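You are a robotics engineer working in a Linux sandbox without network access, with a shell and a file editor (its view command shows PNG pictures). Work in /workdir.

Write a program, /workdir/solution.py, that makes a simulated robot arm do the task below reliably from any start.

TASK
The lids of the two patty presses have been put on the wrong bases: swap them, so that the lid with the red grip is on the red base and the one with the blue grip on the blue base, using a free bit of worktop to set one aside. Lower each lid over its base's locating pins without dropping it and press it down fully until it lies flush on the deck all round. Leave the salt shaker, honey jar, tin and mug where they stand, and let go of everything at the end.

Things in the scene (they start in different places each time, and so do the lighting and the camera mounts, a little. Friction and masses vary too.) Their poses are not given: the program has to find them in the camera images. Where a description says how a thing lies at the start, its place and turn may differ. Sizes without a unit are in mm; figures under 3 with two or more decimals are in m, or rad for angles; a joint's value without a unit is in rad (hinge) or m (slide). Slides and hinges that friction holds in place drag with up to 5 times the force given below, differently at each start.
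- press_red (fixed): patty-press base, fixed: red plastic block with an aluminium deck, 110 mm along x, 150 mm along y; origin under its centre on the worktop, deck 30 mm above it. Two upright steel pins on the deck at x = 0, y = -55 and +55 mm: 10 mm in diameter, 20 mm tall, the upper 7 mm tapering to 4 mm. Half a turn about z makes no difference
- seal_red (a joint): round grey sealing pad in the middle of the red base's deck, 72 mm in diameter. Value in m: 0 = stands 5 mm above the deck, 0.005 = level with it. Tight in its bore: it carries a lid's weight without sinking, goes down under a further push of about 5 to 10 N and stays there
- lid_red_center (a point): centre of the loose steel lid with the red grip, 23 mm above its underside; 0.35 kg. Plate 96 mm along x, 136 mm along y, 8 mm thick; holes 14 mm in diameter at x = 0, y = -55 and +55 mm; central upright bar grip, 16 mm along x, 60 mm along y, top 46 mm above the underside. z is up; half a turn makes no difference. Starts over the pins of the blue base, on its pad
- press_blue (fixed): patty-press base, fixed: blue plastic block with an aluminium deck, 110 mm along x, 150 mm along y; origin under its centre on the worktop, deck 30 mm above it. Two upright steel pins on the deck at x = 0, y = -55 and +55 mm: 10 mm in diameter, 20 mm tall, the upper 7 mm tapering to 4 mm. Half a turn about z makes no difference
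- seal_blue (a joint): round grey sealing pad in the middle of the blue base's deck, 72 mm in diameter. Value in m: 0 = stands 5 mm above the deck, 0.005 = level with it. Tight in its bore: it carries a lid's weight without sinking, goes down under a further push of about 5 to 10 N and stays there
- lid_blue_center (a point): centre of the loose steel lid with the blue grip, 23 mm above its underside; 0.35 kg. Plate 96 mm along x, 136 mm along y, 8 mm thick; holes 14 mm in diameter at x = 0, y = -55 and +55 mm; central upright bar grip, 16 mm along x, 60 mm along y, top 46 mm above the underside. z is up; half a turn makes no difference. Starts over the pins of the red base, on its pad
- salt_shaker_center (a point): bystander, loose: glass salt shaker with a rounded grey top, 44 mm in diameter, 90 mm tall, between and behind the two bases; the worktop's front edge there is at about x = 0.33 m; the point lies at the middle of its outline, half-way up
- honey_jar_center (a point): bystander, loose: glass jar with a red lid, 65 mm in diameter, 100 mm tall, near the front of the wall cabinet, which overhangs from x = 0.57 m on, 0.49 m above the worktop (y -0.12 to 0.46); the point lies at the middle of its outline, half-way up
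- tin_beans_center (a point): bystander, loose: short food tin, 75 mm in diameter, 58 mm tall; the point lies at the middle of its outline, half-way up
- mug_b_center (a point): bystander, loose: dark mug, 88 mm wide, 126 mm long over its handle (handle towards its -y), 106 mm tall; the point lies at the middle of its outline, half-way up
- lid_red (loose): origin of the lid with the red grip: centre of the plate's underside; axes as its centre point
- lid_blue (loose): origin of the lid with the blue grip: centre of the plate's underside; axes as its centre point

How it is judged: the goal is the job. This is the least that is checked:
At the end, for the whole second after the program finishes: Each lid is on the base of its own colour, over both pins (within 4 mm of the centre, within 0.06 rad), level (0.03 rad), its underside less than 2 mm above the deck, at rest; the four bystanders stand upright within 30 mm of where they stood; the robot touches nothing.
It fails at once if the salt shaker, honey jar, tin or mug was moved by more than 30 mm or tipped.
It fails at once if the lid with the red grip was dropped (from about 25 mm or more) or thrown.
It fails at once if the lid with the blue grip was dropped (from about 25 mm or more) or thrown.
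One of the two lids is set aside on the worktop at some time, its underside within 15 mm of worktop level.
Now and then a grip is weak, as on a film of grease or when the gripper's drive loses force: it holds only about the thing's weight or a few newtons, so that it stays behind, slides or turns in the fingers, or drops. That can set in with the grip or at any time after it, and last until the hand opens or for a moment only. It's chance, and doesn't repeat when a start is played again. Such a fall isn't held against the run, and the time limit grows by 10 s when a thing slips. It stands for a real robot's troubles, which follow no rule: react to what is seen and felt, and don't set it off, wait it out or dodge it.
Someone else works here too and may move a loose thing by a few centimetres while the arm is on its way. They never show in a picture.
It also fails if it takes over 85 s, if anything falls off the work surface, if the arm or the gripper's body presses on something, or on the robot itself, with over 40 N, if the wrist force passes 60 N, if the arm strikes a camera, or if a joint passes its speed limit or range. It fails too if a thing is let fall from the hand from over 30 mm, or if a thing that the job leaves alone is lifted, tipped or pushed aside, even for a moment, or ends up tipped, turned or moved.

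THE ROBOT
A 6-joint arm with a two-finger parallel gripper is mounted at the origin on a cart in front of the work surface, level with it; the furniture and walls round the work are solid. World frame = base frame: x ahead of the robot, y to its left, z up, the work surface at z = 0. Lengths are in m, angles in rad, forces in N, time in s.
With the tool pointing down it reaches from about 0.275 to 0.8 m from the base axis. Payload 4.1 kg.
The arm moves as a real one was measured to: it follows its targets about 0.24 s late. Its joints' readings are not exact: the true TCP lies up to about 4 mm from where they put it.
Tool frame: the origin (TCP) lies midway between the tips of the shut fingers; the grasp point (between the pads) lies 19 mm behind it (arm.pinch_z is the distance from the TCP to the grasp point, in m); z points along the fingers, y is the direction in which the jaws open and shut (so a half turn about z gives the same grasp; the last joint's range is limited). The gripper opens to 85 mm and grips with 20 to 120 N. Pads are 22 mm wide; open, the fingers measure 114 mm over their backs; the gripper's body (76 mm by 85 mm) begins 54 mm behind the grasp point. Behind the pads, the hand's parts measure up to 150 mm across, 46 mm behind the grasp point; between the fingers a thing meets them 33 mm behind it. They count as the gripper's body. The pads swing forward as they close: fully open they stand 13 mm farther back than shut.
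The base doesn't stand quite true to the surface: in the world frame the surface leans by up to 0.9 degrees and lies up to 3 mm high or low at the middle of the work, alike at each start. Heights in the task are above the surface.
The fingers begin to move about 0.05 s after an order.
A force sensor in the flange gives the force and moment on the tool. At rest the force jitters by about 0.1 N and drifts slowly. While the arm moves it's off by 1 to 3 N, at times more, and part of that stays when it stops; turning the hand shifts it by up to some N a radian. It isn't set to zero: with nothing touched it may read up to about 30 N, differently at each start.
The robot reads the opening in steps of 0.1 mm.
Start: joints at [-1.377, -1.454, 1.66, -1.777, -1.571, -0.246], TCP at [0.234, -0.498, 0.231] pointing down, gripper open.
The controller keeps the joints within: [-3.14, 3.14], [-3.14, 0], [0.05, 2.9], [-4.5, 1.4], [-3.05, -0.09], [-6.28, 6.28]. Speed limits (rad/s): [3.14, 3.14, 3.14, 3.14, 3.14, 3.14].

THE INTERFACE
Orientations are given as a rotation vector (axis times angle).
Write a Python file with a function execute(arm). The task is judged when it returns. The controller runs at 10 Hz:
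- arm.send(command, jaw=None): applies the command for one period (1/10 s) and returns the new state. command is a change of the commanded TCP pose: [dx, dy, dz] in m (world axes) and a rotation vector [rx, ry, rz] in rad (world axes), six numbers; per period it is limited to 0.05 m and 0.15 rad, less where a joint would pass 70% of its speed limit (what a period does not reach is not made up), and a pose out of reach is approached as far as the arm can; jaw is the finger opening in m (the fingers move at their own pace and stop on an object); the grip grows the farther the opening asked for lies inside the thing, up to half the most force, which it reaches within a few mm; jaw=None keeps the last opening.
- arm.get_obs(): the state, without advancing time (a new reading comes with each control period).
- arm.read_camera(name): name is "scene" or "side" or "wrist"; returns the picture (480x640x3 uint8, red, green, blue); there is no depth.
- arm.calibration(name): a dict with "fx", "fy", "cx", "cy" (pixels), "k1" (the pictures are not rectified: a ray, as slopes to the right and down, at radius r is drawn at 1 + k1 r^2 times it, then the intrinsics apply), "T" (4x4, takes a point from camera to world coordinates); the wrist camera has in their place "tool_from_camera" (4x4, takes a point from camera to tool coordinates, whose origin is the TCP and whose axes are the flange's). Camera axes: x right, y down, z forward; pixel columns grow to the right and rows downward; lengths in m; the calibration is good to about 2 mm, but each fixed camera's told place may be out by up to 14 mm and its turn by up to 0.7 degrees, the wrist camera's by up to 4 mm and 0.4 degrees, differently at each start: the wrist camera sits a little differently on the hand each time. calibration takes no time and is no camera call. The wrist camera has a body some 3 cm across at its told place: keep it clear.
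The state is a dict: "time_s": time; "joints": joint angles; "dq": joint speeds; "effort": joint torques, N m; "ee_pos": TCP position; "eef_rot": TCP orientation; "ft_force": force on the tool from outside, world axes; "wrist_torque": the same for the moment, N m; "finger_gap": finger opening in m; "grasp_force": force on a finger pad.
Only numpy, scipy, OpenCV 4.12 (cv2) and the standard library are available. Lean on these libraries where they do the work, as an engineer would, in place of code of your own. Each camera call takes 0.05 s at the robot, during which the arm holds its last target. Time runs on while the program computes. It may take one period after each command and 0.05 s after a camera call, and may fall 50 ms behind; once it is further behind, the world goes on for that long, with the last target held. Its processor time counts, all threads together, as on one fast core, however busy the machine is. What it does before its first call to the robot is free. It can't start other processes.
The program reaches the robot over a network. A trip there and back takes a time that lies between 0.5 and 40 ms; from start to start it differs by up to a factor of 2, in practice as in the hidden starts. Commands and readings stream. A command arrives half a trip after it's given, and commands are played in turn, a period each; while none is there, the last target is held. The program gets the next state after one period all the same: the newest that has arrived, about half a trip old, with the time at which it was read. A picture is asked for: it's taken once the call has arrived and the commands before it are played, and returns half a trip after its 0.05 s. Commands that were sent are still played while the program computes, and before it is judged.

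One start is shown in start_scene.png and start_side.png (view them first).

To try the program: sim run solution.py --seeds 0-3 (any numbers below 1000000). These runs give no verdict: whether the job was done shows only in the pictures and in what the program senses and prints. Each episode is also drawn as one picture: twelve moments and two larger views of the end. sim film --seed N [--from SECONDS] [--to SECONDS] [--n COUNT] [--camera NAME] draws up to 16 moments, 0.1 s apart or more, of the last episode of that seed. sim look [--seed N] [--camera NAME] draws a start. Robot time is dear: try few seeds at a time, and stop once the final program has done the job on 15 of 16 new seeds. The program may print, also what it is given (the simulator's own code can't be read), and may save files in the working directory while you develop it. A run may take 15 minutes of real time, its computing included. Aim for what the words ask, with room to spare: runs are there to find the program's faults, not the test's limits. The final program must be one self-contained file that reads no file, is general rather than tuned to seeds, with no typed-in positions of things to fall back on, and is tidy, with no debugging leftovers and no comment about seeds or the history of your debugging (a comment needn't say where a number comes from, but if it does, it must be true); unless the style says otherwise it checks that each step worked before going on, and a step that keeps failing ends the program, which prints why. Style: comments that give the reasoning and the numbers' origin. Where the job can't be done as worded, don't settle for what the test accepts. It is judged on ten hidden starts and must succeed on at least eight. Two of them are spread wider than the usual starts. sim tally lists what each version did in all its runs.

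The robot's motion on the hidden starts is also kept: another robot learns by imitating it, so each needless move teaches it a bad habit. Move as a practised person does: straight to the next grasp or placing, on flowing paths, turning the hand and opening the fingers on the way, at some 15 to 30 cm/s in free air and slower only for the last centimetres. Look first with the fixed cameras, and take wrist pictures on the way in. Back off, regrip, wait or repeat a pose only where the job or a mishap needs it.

View /workdir/start_scene.png

View /workdir/start_side.png

```bash
cd /workdir; ls -la; sim --help; sim run --help; sim look --help; sim film --help; nproc; python3 -c "import cv2,scipy,numpy;print(cv2.__version__,scipy.__version__,numpy.__version__)"; pip list 2>/dev/null
```

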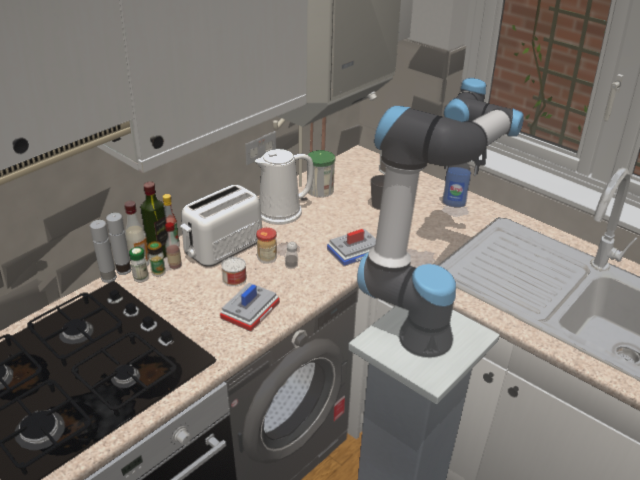

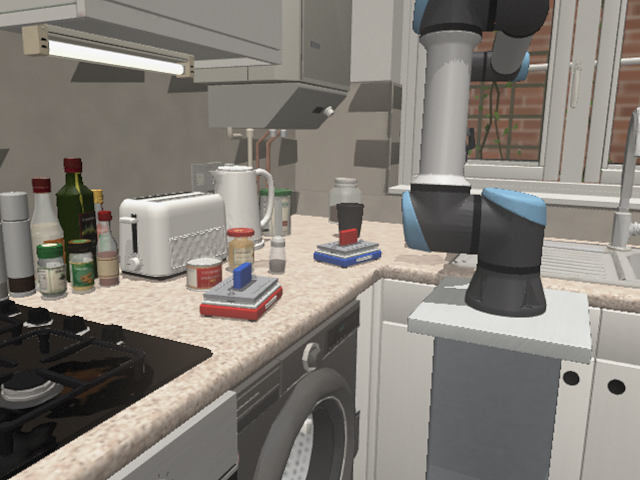

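```text
total 816
drwxr-xr-x  3 agent agent   4096 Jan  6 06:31 .
drwxr-xr-x 23 root  root    4096 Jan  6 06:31 ..
drwxr-xr-x  2 agent agent   4096 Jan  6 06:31 pics
-rw-r--r--  1 agent agent 381854 Jan  1  1970 start_scene.png
-rw-r--r--  1 agent agent 437813 Jan  1  1970 start_side.png
usage: sim [-h] {run,look,film,tally} ...

positional arguments:
  {run,look,film,tally}

options:
  -h, --help            show this help message and exit
usage: sim run [-h] [--seeds SEEDS] [--film] program

positional arguments:
  program

options:
  -h, --help     show this help message and exit
  --seeds SEEDS
  --film
usage: sim look [-h] [--seed SEED] [--camera CAMERA]

options:
  -h, --help       show this help message and exit
  --seed SEED
  --camera CAMERA
usage: sim film [-h] [--seed SEED] [--from START] [--to STOP] [--n N]
                [--camera CAMERA]

options:
  -h, --help       show this help message and exit
  --seed SEED
  --from START
  --to STOP
  --n N
  --camera CAMERA
4
4.12.0 1.16.1 2.3.5
```

```bash
cd /workdir; mkdir -p dev; cat > dev/probe.py <<'E'
import numpy as np, cv2, pickle, time
def execute(arm):
    o=arm.get_obs(); 
    d={'obs':o}
    for n in ('scene','side','wrist'):
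        d[n]=(arm.read_camera(n),arm.calibration(n))
    tag='%06d'%(abs(d['scene'][1]['T'][0][3]*1e7)%1e6)
    print(tag,o); 
    for n in ('scene','side','wrist'): print(n,d[n][1])
    pickle.dump(d,open('dev/p_%s.pkl'%tag,'wb'))
E
sim run dev/probe.py --seeds 0-1; for s in 1 2 3; do sim look --seed $s; done; ls pics dev
```

```text
seed 0: ran (1.51 s)
  peaks (forces smoothed over 0.04 s; joint_speed as a share of its limit): {'wrist_N': 0.02, 'joint_speed': 0.0}
  printed:
    531233 {'time_s': 0.0, 'joints': array([-1.377108, -1.4535  ,  1.660008, -1.777296, -1.5708  , -0.246108]), 'dq': array([ 1.13820312e-03, -5.75600134e-04, -1.88009033e-03,  1.50280739e-04,
           -1.33737580e-03, -5.13778038e-05]), 'effort': array([-5.41262873e-03, -2.76103637e+01, -2.27323300e+01, -2.53690736e+00,
            1.17375886e-02,  3.16604531e-03]), 'ee_pos': array([ 0.23416301, -0.49763934,  0.23130186]), 'eef_rot': array([-2.65250902e+00,  1.68338298e+00,  1.31885973e-05]), 'ft_force': array([ 2.79372882,  4.83921333, -8.07185169]), 'wrist_torque': array([ 0.15115436, -0.01901438,  0.04197393]), 'grasp_force': 0.0, 'finger_gap': 0.085442}
    scene {'fx': 658.6231851816444, 'fy': 658.6231851816444, 'cx': 327.35658605272323, 'cy': 236.24849406429428, 'k1': -0.17142394830995822, 'T': array([[-0.78065977, -0.34630714,  0.52023233, -0.6531233 ],
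           [-0.62455825,  0.46201568, -0.62965745,  1.17513132],
           [-0.02230062, -0.81646364, -0.57696604,  1.26208685],
           [ 0.        ,  0.        ,  0.        ,  1.        ]])}
    side {'fx': 516.7198170078369, 'fy': 516.7198170078369, 'cx': 316.9010168770825, 'cy': 234.1639713444423, 'k1': -2.108010912893254e-05, 'T': array([[-0.90746826, -0.0772325 ,  0.41296064, -0.08554692],
           [-0.42004566,  0.18536458, -0.8883702 ,  1.04804366],
           [-0.00793723, -0.97963009, -0.20065365,  0.32228741],
           [ 0.        ,  0.        ,  0.        ,  1.        ]])}
    wrist {'fx': 478.94741219641634, 'fy': 478.94741219641634, 'cx': 321.80095704434706, 'cy': 233.37882901328067, 'k1': 0.031201130249844153, 'tool_from_camera': array([[-1.91374798e-04, -9.46967754e-01, -3.21328549e-01,
             8.39048330e-02],
           [ 9.99999578e-01,  1.07393251e-04, -9.12065434e-04,
            -6.77088543e-03],
           [ 8.98205073e-04, -3.21328588e-01,  9.46967334e-01,
            -1.41905642e-01],
           [ 0.00000000e+00,  0.00000000e+00,  0.00000000e+00,
             1.00000000e+00]])}
seed 1: ran (1.53 s)
  peaks (forces smoothed over 0.04 s; joint_speed as a share of its limit): {'wrist_N': 0.02, 'joint_speed': 0.0}
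  printed:
    335334 {'time_s': 0.0, 'joints': array([-1.377096, -1.4535  ,  1.659996, -1.777296, -1.5708  , -0.246096]), 'dq': array([ 2.10932676e-05,  2.11884401e-04, -1.64183005e-03,  7.55376525e-04,
            1.77119222e-03,  1.35815829e-03]), 'effort': array([-3.71361855e-03, -2.76206376e+01, -2.27284523e+01, -2.53574382e+00,
            2.03953664e-02,  7.32815559e-03]), 'ee_pos': array([ 0.2341698 , -0.49764069,  0.23130766]), 'eef_rot': array([ 2.65250760e+00, -1.68338208e+00, -2.13744567e-07]), 'ft_force': array([ 0.57412113, -4.99148378, -2.09163819]), 'wrist_torque': array([0.01852933, 0.00899452, 0.00051072]), 'grasp_force': 0.0, 'finger_gap': 0.085442}
    scene {'fx': 658.6231851816444, 'fy': 658.6231851816444, 'cx': 327.35658605272323, 'cy': 236.24849406429428, 'k1': -0.17142394830995822, 'T': array([[-0.75742365, -0.368898  ,  0.53872413, -0.6335335 ],
           [-0.65287483,  0.43800801, -0.61798337,  1.19590361],
           [-0.00799266, -0.81979464, -0.57260184,  1.25713924],
           [ 0.        ,  0.        ,  0.        ,  1.        ]])}
    side {'fx': 516.7198170078369, 'fy': 516.7198170078369, 'cx': 316.9010168770825, 'cy': 234.1639713444423, 'k1': -2.108010912893254e-05, 'T': array([[-9.16053638e-01, -8.65124214e-02,  3.91613755e-01,
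            -6.75366228e-02],
           [-4.01054395e-01,  2.00160779e-01, -8.93918919e-01,
             1.05195784e+00],
           [-1.05062388e-03, -9.75936096e-01, -2.18054197e-01,
             3.46340406e-01],
           [ 0.00000000e+00,  0.00000000e+00,  0.00000000e+00,
             1.00000000e+00]])}
    wrist {'fx': 478.94741219641634, 'fy': 478.94741219641634, 'cx': 321.80095704434706, 'cy': 233.37882901328067, 'k1': 0.031201130249844153, 'tool_from_camera': array([[-1.91374798e-04, -9.46967754e-01, -3.21328549e-01,
             8.39048055e-02],
           [ 9.99999578e-01,  1.07393251e-04, -9.12065434e-04,
            -6.77336914e-03],
           [ 8.98205073e-04, -3.21328588e-01,  9.46967334e-01,
            -1.41901983e-01],
           [ 0.00000000e+00,  0.00000000e+00,  0.00000000e+00,
             1.00000000e+00]])}
2 run
picture: /workdir/pics/look_1.png
picture: /workdir/pics/look_2.png
picture: /workdir/pics/look_3.png
dev:
p_335334.pkl
p_531233.pkl
probe.py

pics:
look_1.png
look_2.png
look_3.png
```

View /workdir/pics/look_1.png

View /workdir/pics/look_2.png

View /workdir/pics/look_3.png

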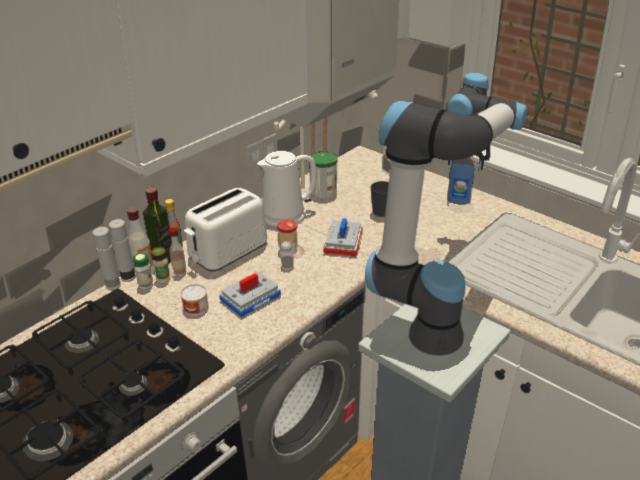

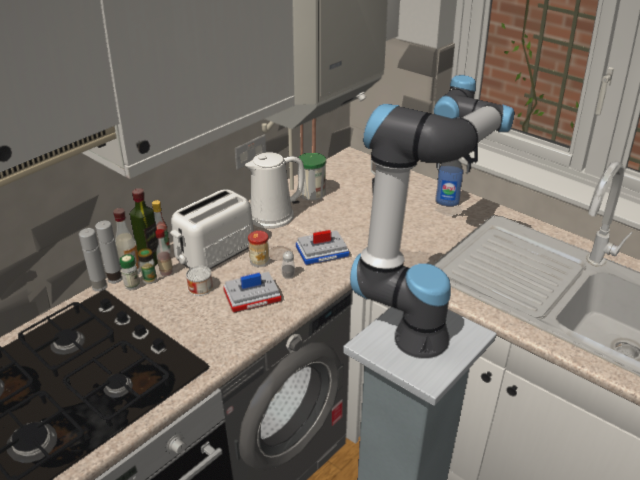

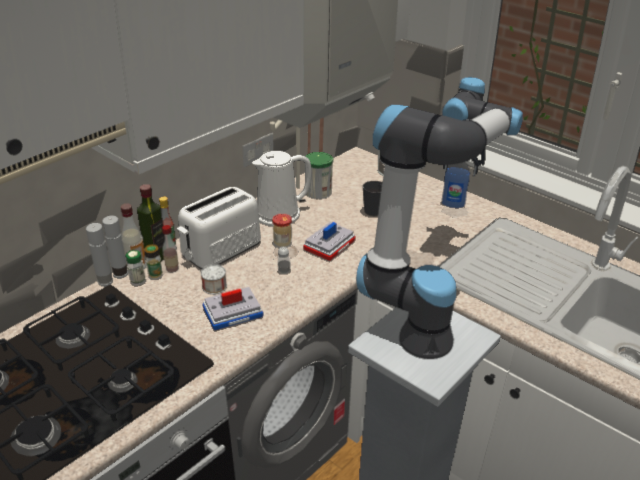

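```bash
cd /workdir; cat > dev/ortho.py <<'E'
import numpy as np, cv2, pickle,glob
def proj(c,T,P):
    Q=(P-T[:3,3])@T[:3,:3]; u=Q[...,:2]/Q[...,2:]; r2=(u**2).sum(-1,keepdims=True); u=u*(1+c['k1']*r2)
    return u*[c['fx'],c['fy']]+[c['cx'],c['cy']]
def ortho(img,c,T,z=0,res=0.0015):
    xs=np.arange(0.95,0.15,-res); ys=np.arange(0.7,-0.8,-res)
    X,Y=np.meshgrid(xs,ys,indexing='ij'); P=np.dstack([X,Y,X*0+z]); uv=proj(c,T,P).astype(np.float32)
    o=cv2.remap(img,uv[...,0],uv[...,1],cv2.INTER_CUBIC)[...,::-1].copy()
    for x in np.arange(0.2,0.95,0.1):
        r=int((0.95-x)/res); cv2.line(o,(0,r),(2000,r),(0,255,0),1); cv2.putText(o,'%.1f'%x,(0,r),0,0.5,(0,255,255))
    for y in np.arange(-0.7,0.7,0.1):
        r=int((0.7-y)/res); cv2.line(o,(r,0),(r,2000),(0,255,0),1); cv2.putText(o,'%.1f'%y,(r,12),0,0.5,(0,255,255))
    return o
if __name__=='__main__':
    out=[]
    for f in sorted(glob.glob('dev/p_*.pkl')):
        d=pickle.load(open(f,'rb')); out.append(ortho(d['scene'][0],d['scene'][1],d['scene'][1]['T']))
    cv2.imwrite('dev/o.png',np.vstack(out)); cv2.imwrite('dev/w.png',d['wrist'][0][...,::-1])
E
python3 dev/ortho.py; for s in $(seq 4 27); do sim look --seed $s >/dev/null; done
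python3 -c "
import cv2,numpy as np
ims=[cv2.resize(cv2.imread('pics/look_%d.png'%s)[170:360,150:430],None,fx=1.4,fy=1.4,interpolation=cv2.INTER_CUBIC) for s in range(4,28)]
cv2.imwrite('dev/m.png',np.vstack([np.hstack(ims[i:i+4]) for i in range(0,24,4)]))"
```

View /workdir/dev/o.png

View /workdir/dev/m.png

View /workdir/dev/w.png

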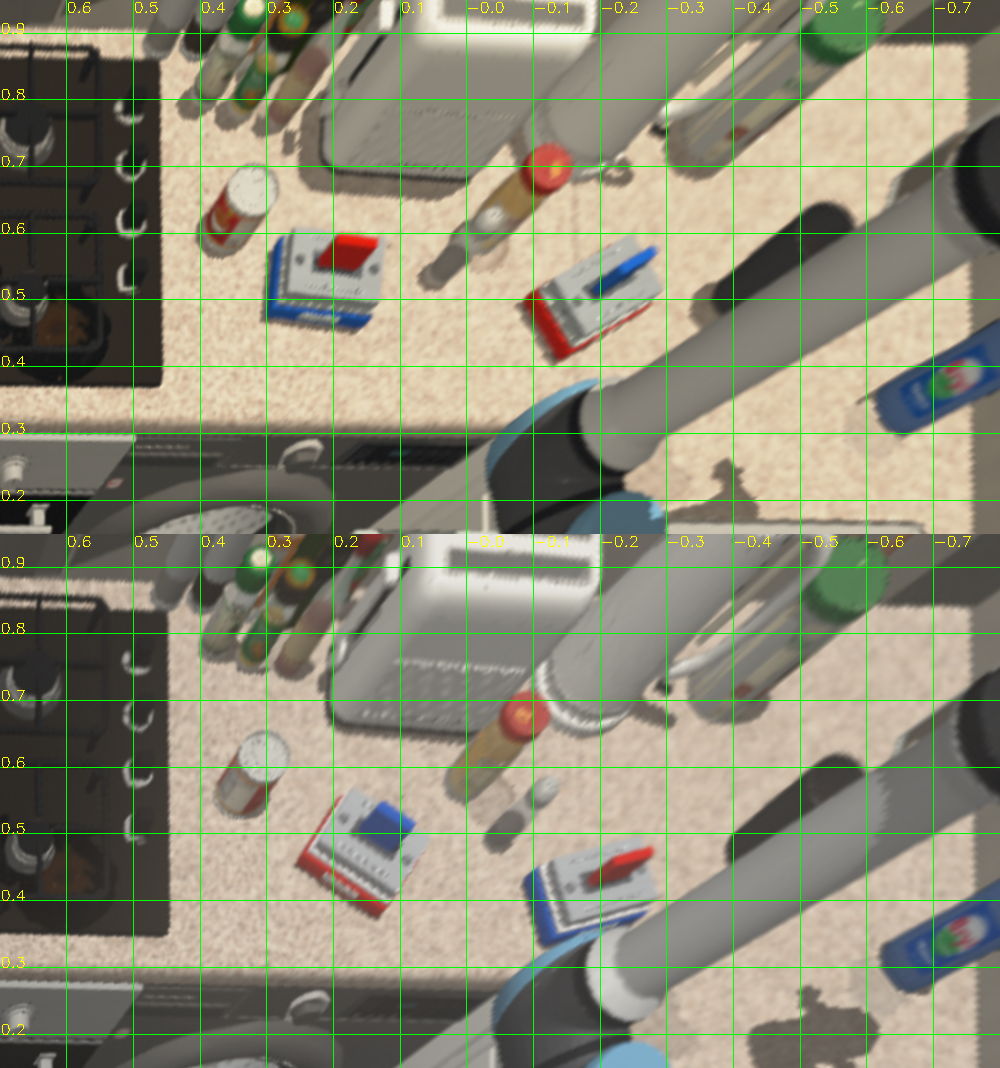

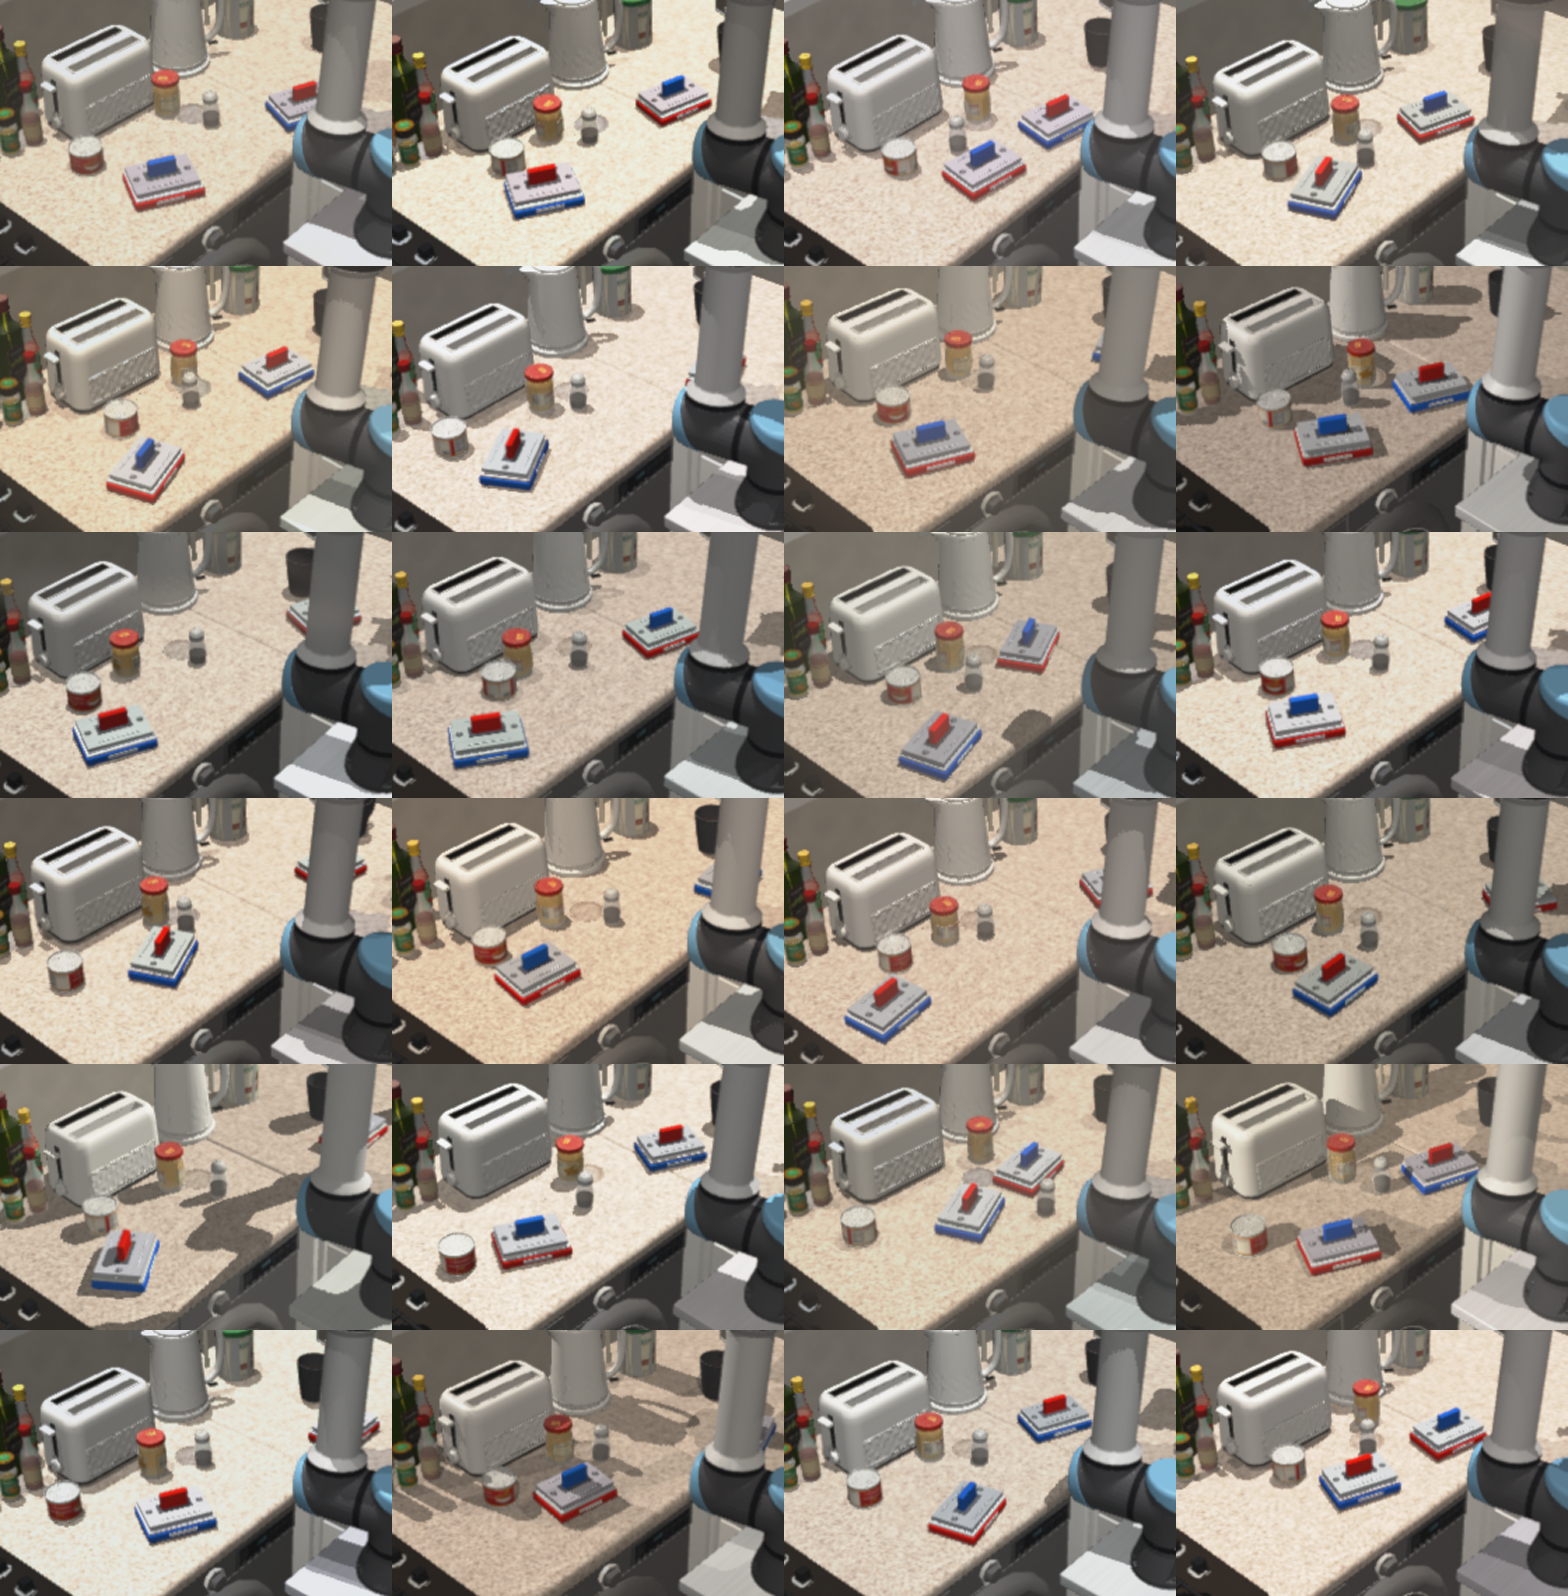

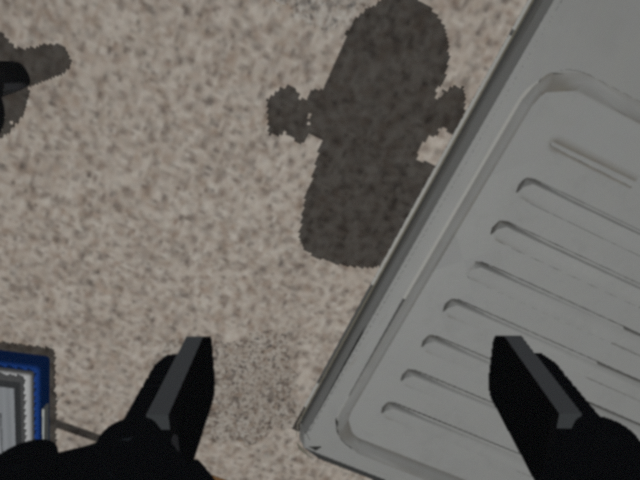

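```bash
cd /workdir; for s in $(seq 4 27); do sim look --seed $s --camera side; done | tail -1; ls pics | head -60 | tr '\n' ' '
```

```text
picture: /workdir/pics/look_51.png
look_1.png look_10.png look_11.png look_12.png look_13.png look_14.png look_15.png look_16.png look_17.png look_18.png look_19.png look_2.png look_20.png look_21.png look_22.png look_23.png look_24.png look_25.png look_26.png look_27.png look_28.png look_29.png look_3.png look_30.png look_31.png look_32.png look_33.png look_34.png look_35.png look_36.png look_37.png look_38.png look_39.png look_4.png look_40.png look_41.png look_42.png look_43.png look_44.png look_45.png look_46.png look_47.png look_48.png look_49.png look_5.png look_50.png look_51.png look_6.png look_7.png look_8.png look_9.png
```

```bash
cd /workdir; python3 -c "
import cv2,numpy as np
ims=[cv2.resize(cv2.imread('pics/look_%d.png'%s)[185:345,150:450],None,fx=1.4,fy=1.4,interpolation=cv2.INTER_CUBIC) for s in range(28,52)]
cv2.imwrite('dev/m.png',np.vstack([np.hstack(ims[i:i+4]) for i in range(0,24,4)]))"
```

View /workdir/dev/m.png

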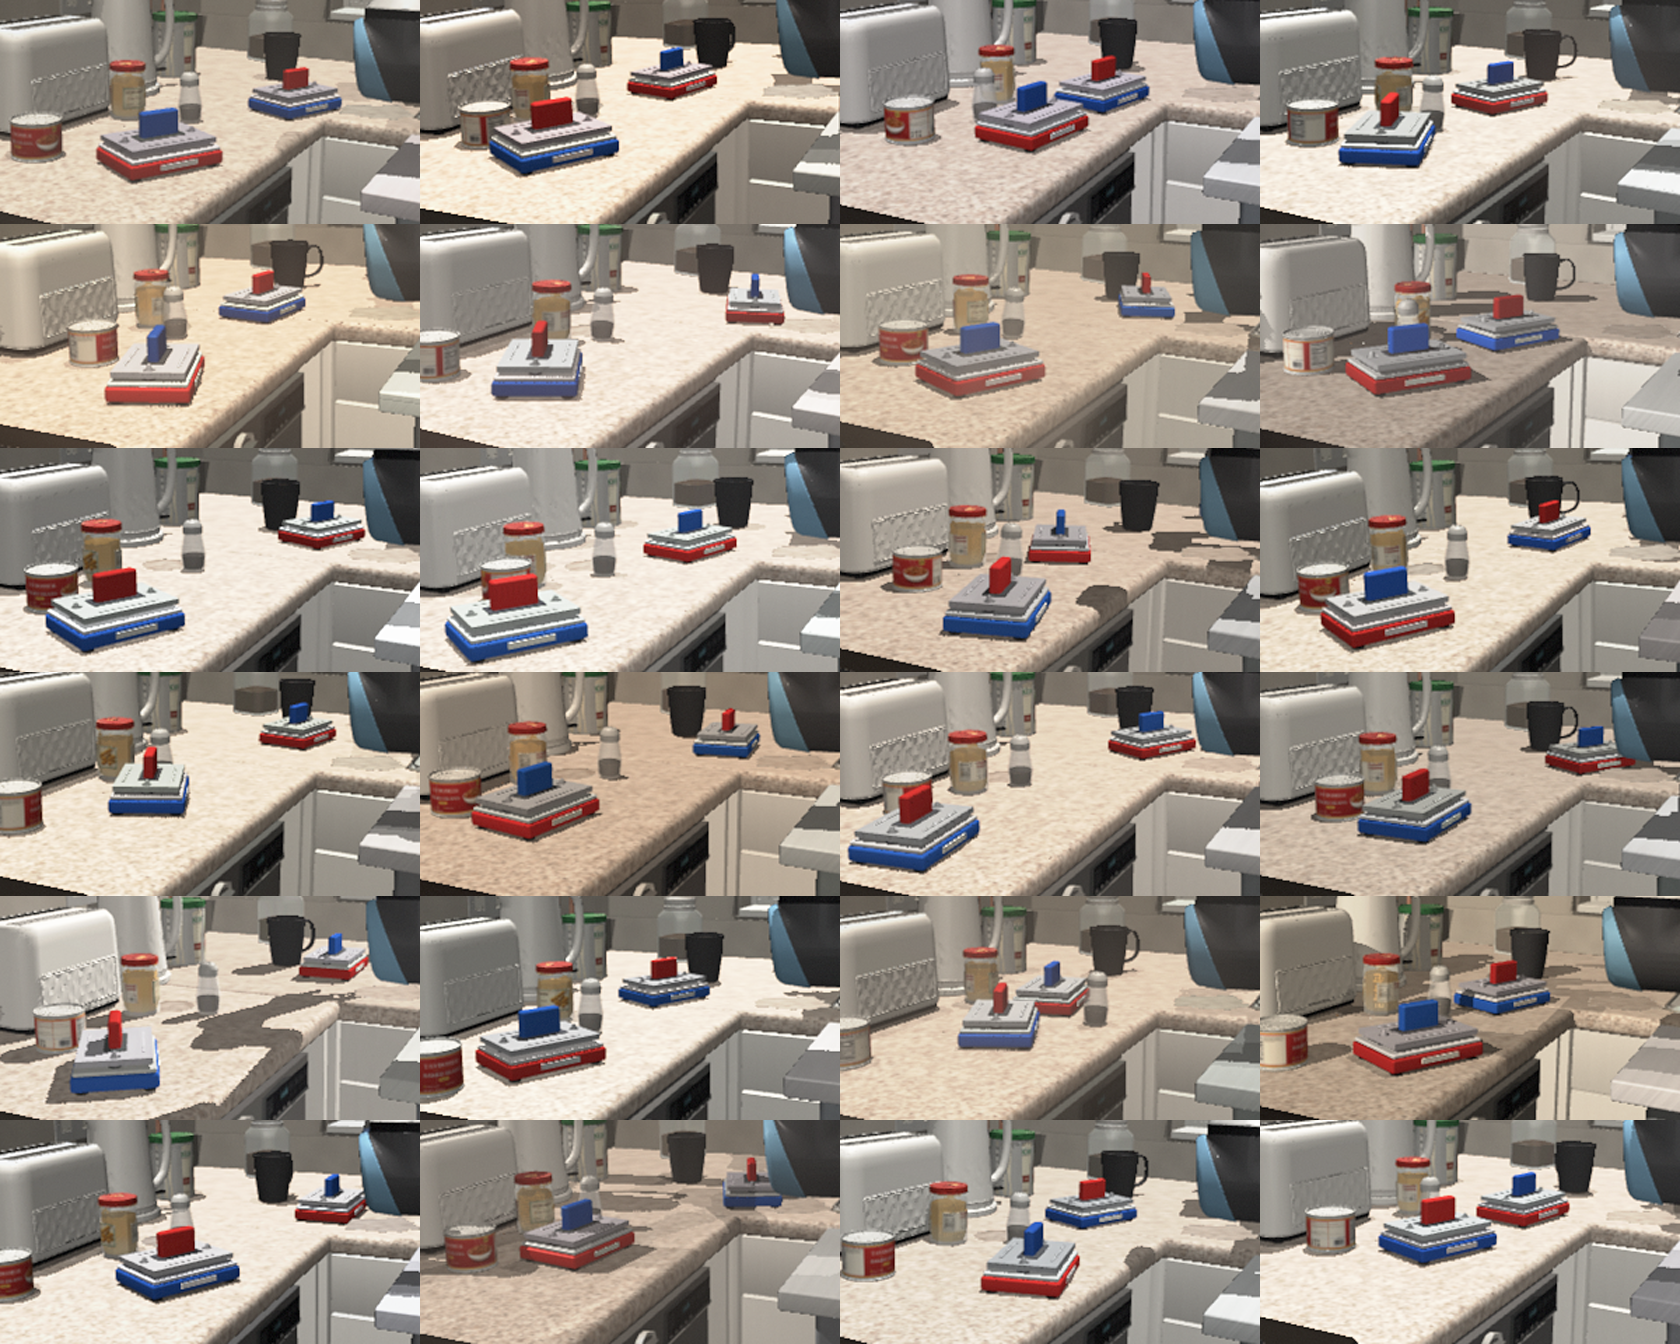

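```bash
cd /workdir; cat > dev/probe2.py <<'E'
import numpy as np, cv2, pickle, time
from scipy.spatial.transform import Rotation as R
def execute(arm):
    o=arm.get_obs(); log=[]; pics=[]
    cal={n:arm.calibration(n) for n in ('scene','side','wrist')}
    st={'p':o['ee_pos'].copy(),'R':R.from_rotvec(o['eef_rot'])}
    def pic(n='wrist'):
        a=arm.get_obs(); im=arm.read_camera(n); b=arm.get_obs(); pics.append((n,im,a,b,len(log)))
    def go(p,yaw,n,jaw=None,every=0,hold=0):
        p0=st['p'].copy(); R0=st['R']; R1=R.from_euler('z',yaw)*R.from_euler('x',np.pi); dr=(R1*R0.inv()).as_rotvec()
        for i in range(1,n+1+hold):
            s=min(1,i/n); s=s*s*(3-2*s); q=p0+(np.array(p)-p0)*s; Rq=R.from_rotvec(dr*s)*R0
            o=arm.send(np.r_[q-st['p'],(Rq*st['R'].inv()).as_rotvec()],jaw); st['p']=q; st['R']=Rq; log.append((q,Rq.as_rotvec(),o))
            if every and i%every==0: pic()
    pic('scene');pic('side');pic()
    go([0.40,-0.17,0.2],-np.pi/2+0.2,20,0.05,3,6); pic()
    go([0.40,-0.17,0.12],-np.pi/2+0.2,8,None,0,6); pic()
    go([0.40,-0.17,0.2],-np.pi/2+0.2,8,None,0,0)
    go([0.47,0.17,0.2],-np.pi/2-0.55,18,None,3,6); pic(); pic('scene')
    go([0.47,0.17,0.12],-np.pi/2-0.55,8,None,0,6); pic()
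    pickle.dump((cal,log,pics),open('dev/q0.pkl','wb'))
E
sim run dev/probe2.py --seeds 0; python3 -c "
import pickle,numpy as np,cv2
np.set_printoptions(precision=4,suppress=True,linewidth=200)
cal,log,pics=pickle.load(open('dev/q0.pkl','rb'))
for q,r,o in log[:42]: print(round(o['time_s'],3),q,o['ee_pos'],o['ft_force'],o['finger_gap'])
for n,im,a,b,k in pics: print(n,k,a['time_s'],b['time_s'],log[min(k,len(log)-1)][2]['time_s'])
w=[p[1][...,::-1] for p in pics if p[0]=='wrist']; print(len(w))
idx=[2,3,4,5,9,10,13,19,20]
cv2.imwrite('dev/m.png',np.vstack([np.hstack([w[j] for j in idx[i:i+3]]) for i in range(0,9,3)]))
"
```

View /workdir/dev/m.png

```text
seed 0: ran (11.57 s)
  peaks (forces smoothed over 0.04 s; joint_speed as a share of its limit): {'wrist_N': 0.97, 'joint_speed': 0.37}
seed 0 drawn, picture: /workdir/pics/film_3_0.png
1 run
0.3 [ 0.2354 -0.4953  0.2311] [ 0.2342 -0.4976  0.2313] [ 2.5917  4.6268 -8.1515] 0.08199100000000001
0.4 [ 0.2388 -0.4885  0.2304] [ 0.2345 -0.497   0.2312] [ 2.4748  4.3809 -7.6847] 0.068663
0.5 [ 0.2442 -0.4777  0.2294] [ 0.2358 -0.4943  0.2309] [ 2.314   4.115  -8.3752] 0.054145000000000006
0.675 [ 0.2514 -0.4636  0.228 ] [ 0.2409 -0.4845  0.2301] [ 1.5489  4.6935 -8.1694] 0.049980000000000004
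0.775 [ 0.2601 -0.4464  0.2264] [ 0.2446 -0.4772  0.2294] [ 1.112   4.4    -7.7874] 0.049980000000000004
0.875 [ 0.27   -0.4269  0.2245] [ 0.2504 -0.4661  0.2283] [ 2.0292  4.2684 -8.4111] 0.049980000000000004
1.042 [ 0.2809 -0.4053  0.2225] [ 0.2625 -0.4427  0.2262] [ 2.4311  5.0217 -7.6964] 0.049980000000000004
1.142 [ 0.2925 -0.3823  0.2203] [ 0.2696 -0.4288  0.2249] [ 2.5655  4.5156 -8.2688] 0.049980000000000004
1.242 [ 0.3047 -0.3583  0.218 ] [ 0.2787 -0.4113  0.2232] [ 1.6577  4.85   -8.211 ] 0.049980000000000004
1.408 [ 0.3171 -0.3338  0.2157] [ 0.2952 -0.3791  0.2202] [ 2.8488  5.7816 -8.6496] 0.049980000000000004
1.508 [ 0.3295 -0.3093  0.2133] [ 0.3039 -0.3619  0.2185] [ 3.3842  4.5327 -8.5841] 0.049980000000000004
1.608 [ 0.3416 -0.2853  0.211 ] [ 0.3143 -0.3417  0.2166] [ 2.9843  5.2687 -7.8536] 0.049980000000000004
1.783 [ 0.3533 -0.2623  0.2088] [ 0.3324 -0.306   0.2131] [ 1.6846  5.2057 -8.2152] 0.049980000000000004
1.883 [ 0.3642 -0.2408  0.2068] [ 0.3408 -0.2891  0.2115] [ 3.3632  3.9972 -8.646 ] 0.049980000000000004
1.983 [ 0.3741 -0.2212  0.2049] [ 0.3504 -0.2704  0.2096] [ 3.3434  4.0121 -8.4245] 0.049980000000000004
2.15 [ 0.3828 -0.2041  0.2033] [ 0.3656 -0.2401  0.2067] [ 2.8729  5.5348 -8.7648] 0.049980000000000004
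2.25 [ 0.3899 -0.1899  0.2019] [ 0.3727 -0.2258  0.2054] [ 3.3202  4.3367 -7.5383] 0.049980000000000004
2.35 [ 0.3954 -0.1792  0.2009] [ 0.3798 -0.2114  0.204 ] [ 3.6664  4.1649 -8.9151] 0.049980000000000004
2.525 [ 0.3988 -0.1724  0.2002] [ 0.3902 -0.1904  0.202 ] [ 3.063   4.462  -8.0351] 0.049980000000000004
2.625 [ 0.4  -0.17  0.2 ] [ 0.3939 -0.1827  0.2012] [ 3.7213  4.2311 -8.5221] 0.049980000000000004
2.725 [ 0.4  -0.17  0.2 ] [ 0.3967 -0.1769  0.2007] [ 3.6126  4.8181 -9.3084] 0.049980000000000004
2.892 [ 0.4  -0.17  0.2 ] [ 0.3991 -0.172   0.2002] [ 3.6091  3.992  -8.139 ] 0.049980000000000004
2.992 [ 0.4  -0.17  0.2 ] [ 0.3996 -0.1709  0.2001] [ 3.6765  4.478  -8.3669] 0.049980000000000004
3.092 [ 0.4  -0.17  0.2 ] [ 0.3998 -0.1704  0.2   ] [ 4.1774  4.9122 -8.4741] 0.049980000000000004
3.258 [ 0.4  -0.17  0.2 ] [ 0.4    -0.1701  0.2   ] [ 4.1268  4.4815 -8.3807] 0.049980000000000004
3.358 [ 0.4  -0.17  0.2 ] [ 0.4  -0.17  0.2 ] [ 3.8968  4.2667 -8.4903] 0.049980000000000004
3.533 [ 0.4    -0.17    0.1966] [ 0.4  -0.17  0.2 ] [ 4.0047  4.5846 -8.3334] 0.049980000000000004
3.633 [ 0.4    -0.17    0.1875] [ 0.4    -0.17    0.1991] [ 3.4908  4.0227 -8.7103] 0.049980000000000004
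3.733 [ 0.4    -0.17    0.1747] [ 0.4001 -0.1701  0.1955] [ 3.754   4.8001 -8.0217] 0.049980000000000004
3.833 [ 0.4  -0.17  0.16] [ 0.4002 -0.1702  0.1883] [ 3.8625  4.3255 -7.0655] 0.049980000000000004
3.933 [ 0.4    -0.17    0.1453] [ 0.4003 -0.1702  0.1778] [ 2.7199  5.2947 -8.3278] 0.049980000000000004
4.033 [ 0.4    -0.17    0.1325] [ 0.4004 -0.1703  0.1652] [ 3.0696  5.1058 -7.3744] 0.049980000000000004
4.133 [ 0.4    -0.17    0.1234] [ 0.4004 -0.1703  0.1519] [ 3.9795  2.9628 -8.0828] 0.049980000000000004
4.233 [ 0.4  -0.17  0.12] [ 0.4003 -0.1703  0.1398] [ 3.9094  3.6588 -8.031 ] 0.049980000000000004
4.333 [ 0.4  -0.17  0.12] [ 0.4002 -0.1701  0.1306] [ 2.9933  4.731  -8.7075] 0.049980000000000004
4.433 [ 0.4  -0.17  0.12] [ 0.4001 -0.1701  0.125 ] [ 3.4796  5.1607 -8.3556] 0.049980000000000004
4.533 [ 0.4  -0.17  0.12] [ 0.4    -0.17    0.1223] [ 3.7375  4.7687 -8.0313] 0.049980000000000004
4.633 [ 0.4  -0.17  0.12] [ 0.4   -0.17   0.121] [ 3.4855  4.8415 -7.8332] 0.049980000000000004
4.733 [ 0.4  -0.17  0.12] [ 0.4    -0.17    0.1205] [ 3.5413  4.5223 -7.7807] 0.049980000000000004
4.833 [ 0.4  -0.17  0.12] [ 0.4    -0.17    0.1202] [ 3.3733  4.5776 -7.8768] 0.049980000000000004
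5.0 [ 0.4    -0.17    0.1234] [ 0.4    -0.17    0.1201] [ 3.2857  4.7145 -8.0467] 0.049980000000000004
5.1 [ 0.4    -0.17    0.1325] [ 0.4   -0.17   0.121] [ 3.1241  4.583  -8.7641] 0.049980000000000004
scene 0 0.0 0.0583 0.3
side 0 0.0583 0.1333 0.3
wrist 0 0.1333 0.2 0.3
wrist 3 0.5 0.575 0.675
wrist 6 0.875 0.9417 1.0417
wrist 9 1.2417 1.3083 1.4083
wrist 12 1.6083 1.6833 1.7833
wrist 15 1.9833 2.05 2.15
wrist 18 2.35 2.425 2.525
wrist 21 2.725 2.7917 2.8917
wrist 24 3.0917 3.1583 3.2583
wrist 26 3.3583 3.4333 3.5333
wrist 40 4.8333 4.9 5.0
wrist 51 6.0 6.0667 6.1667
wrist 54 6.3667 6.4417 6.5417
wrist 57 6.7417 6.8083 6.9083
wrist 60 7.1083 7.1833 7.2833
wrist 63 7.4833 7.55 7.65
wrist 66 7.85 7.9167 8.0167
wrist 69 8.2167 8.2917 8.3917
wrist 72 8.5917 8.6583 8.9
wrist 72 8.6583 8.7333 8.9
scene 72 8.7333 8.8 8.9
wrist 86 10.2 10.2667 10.2
21
```

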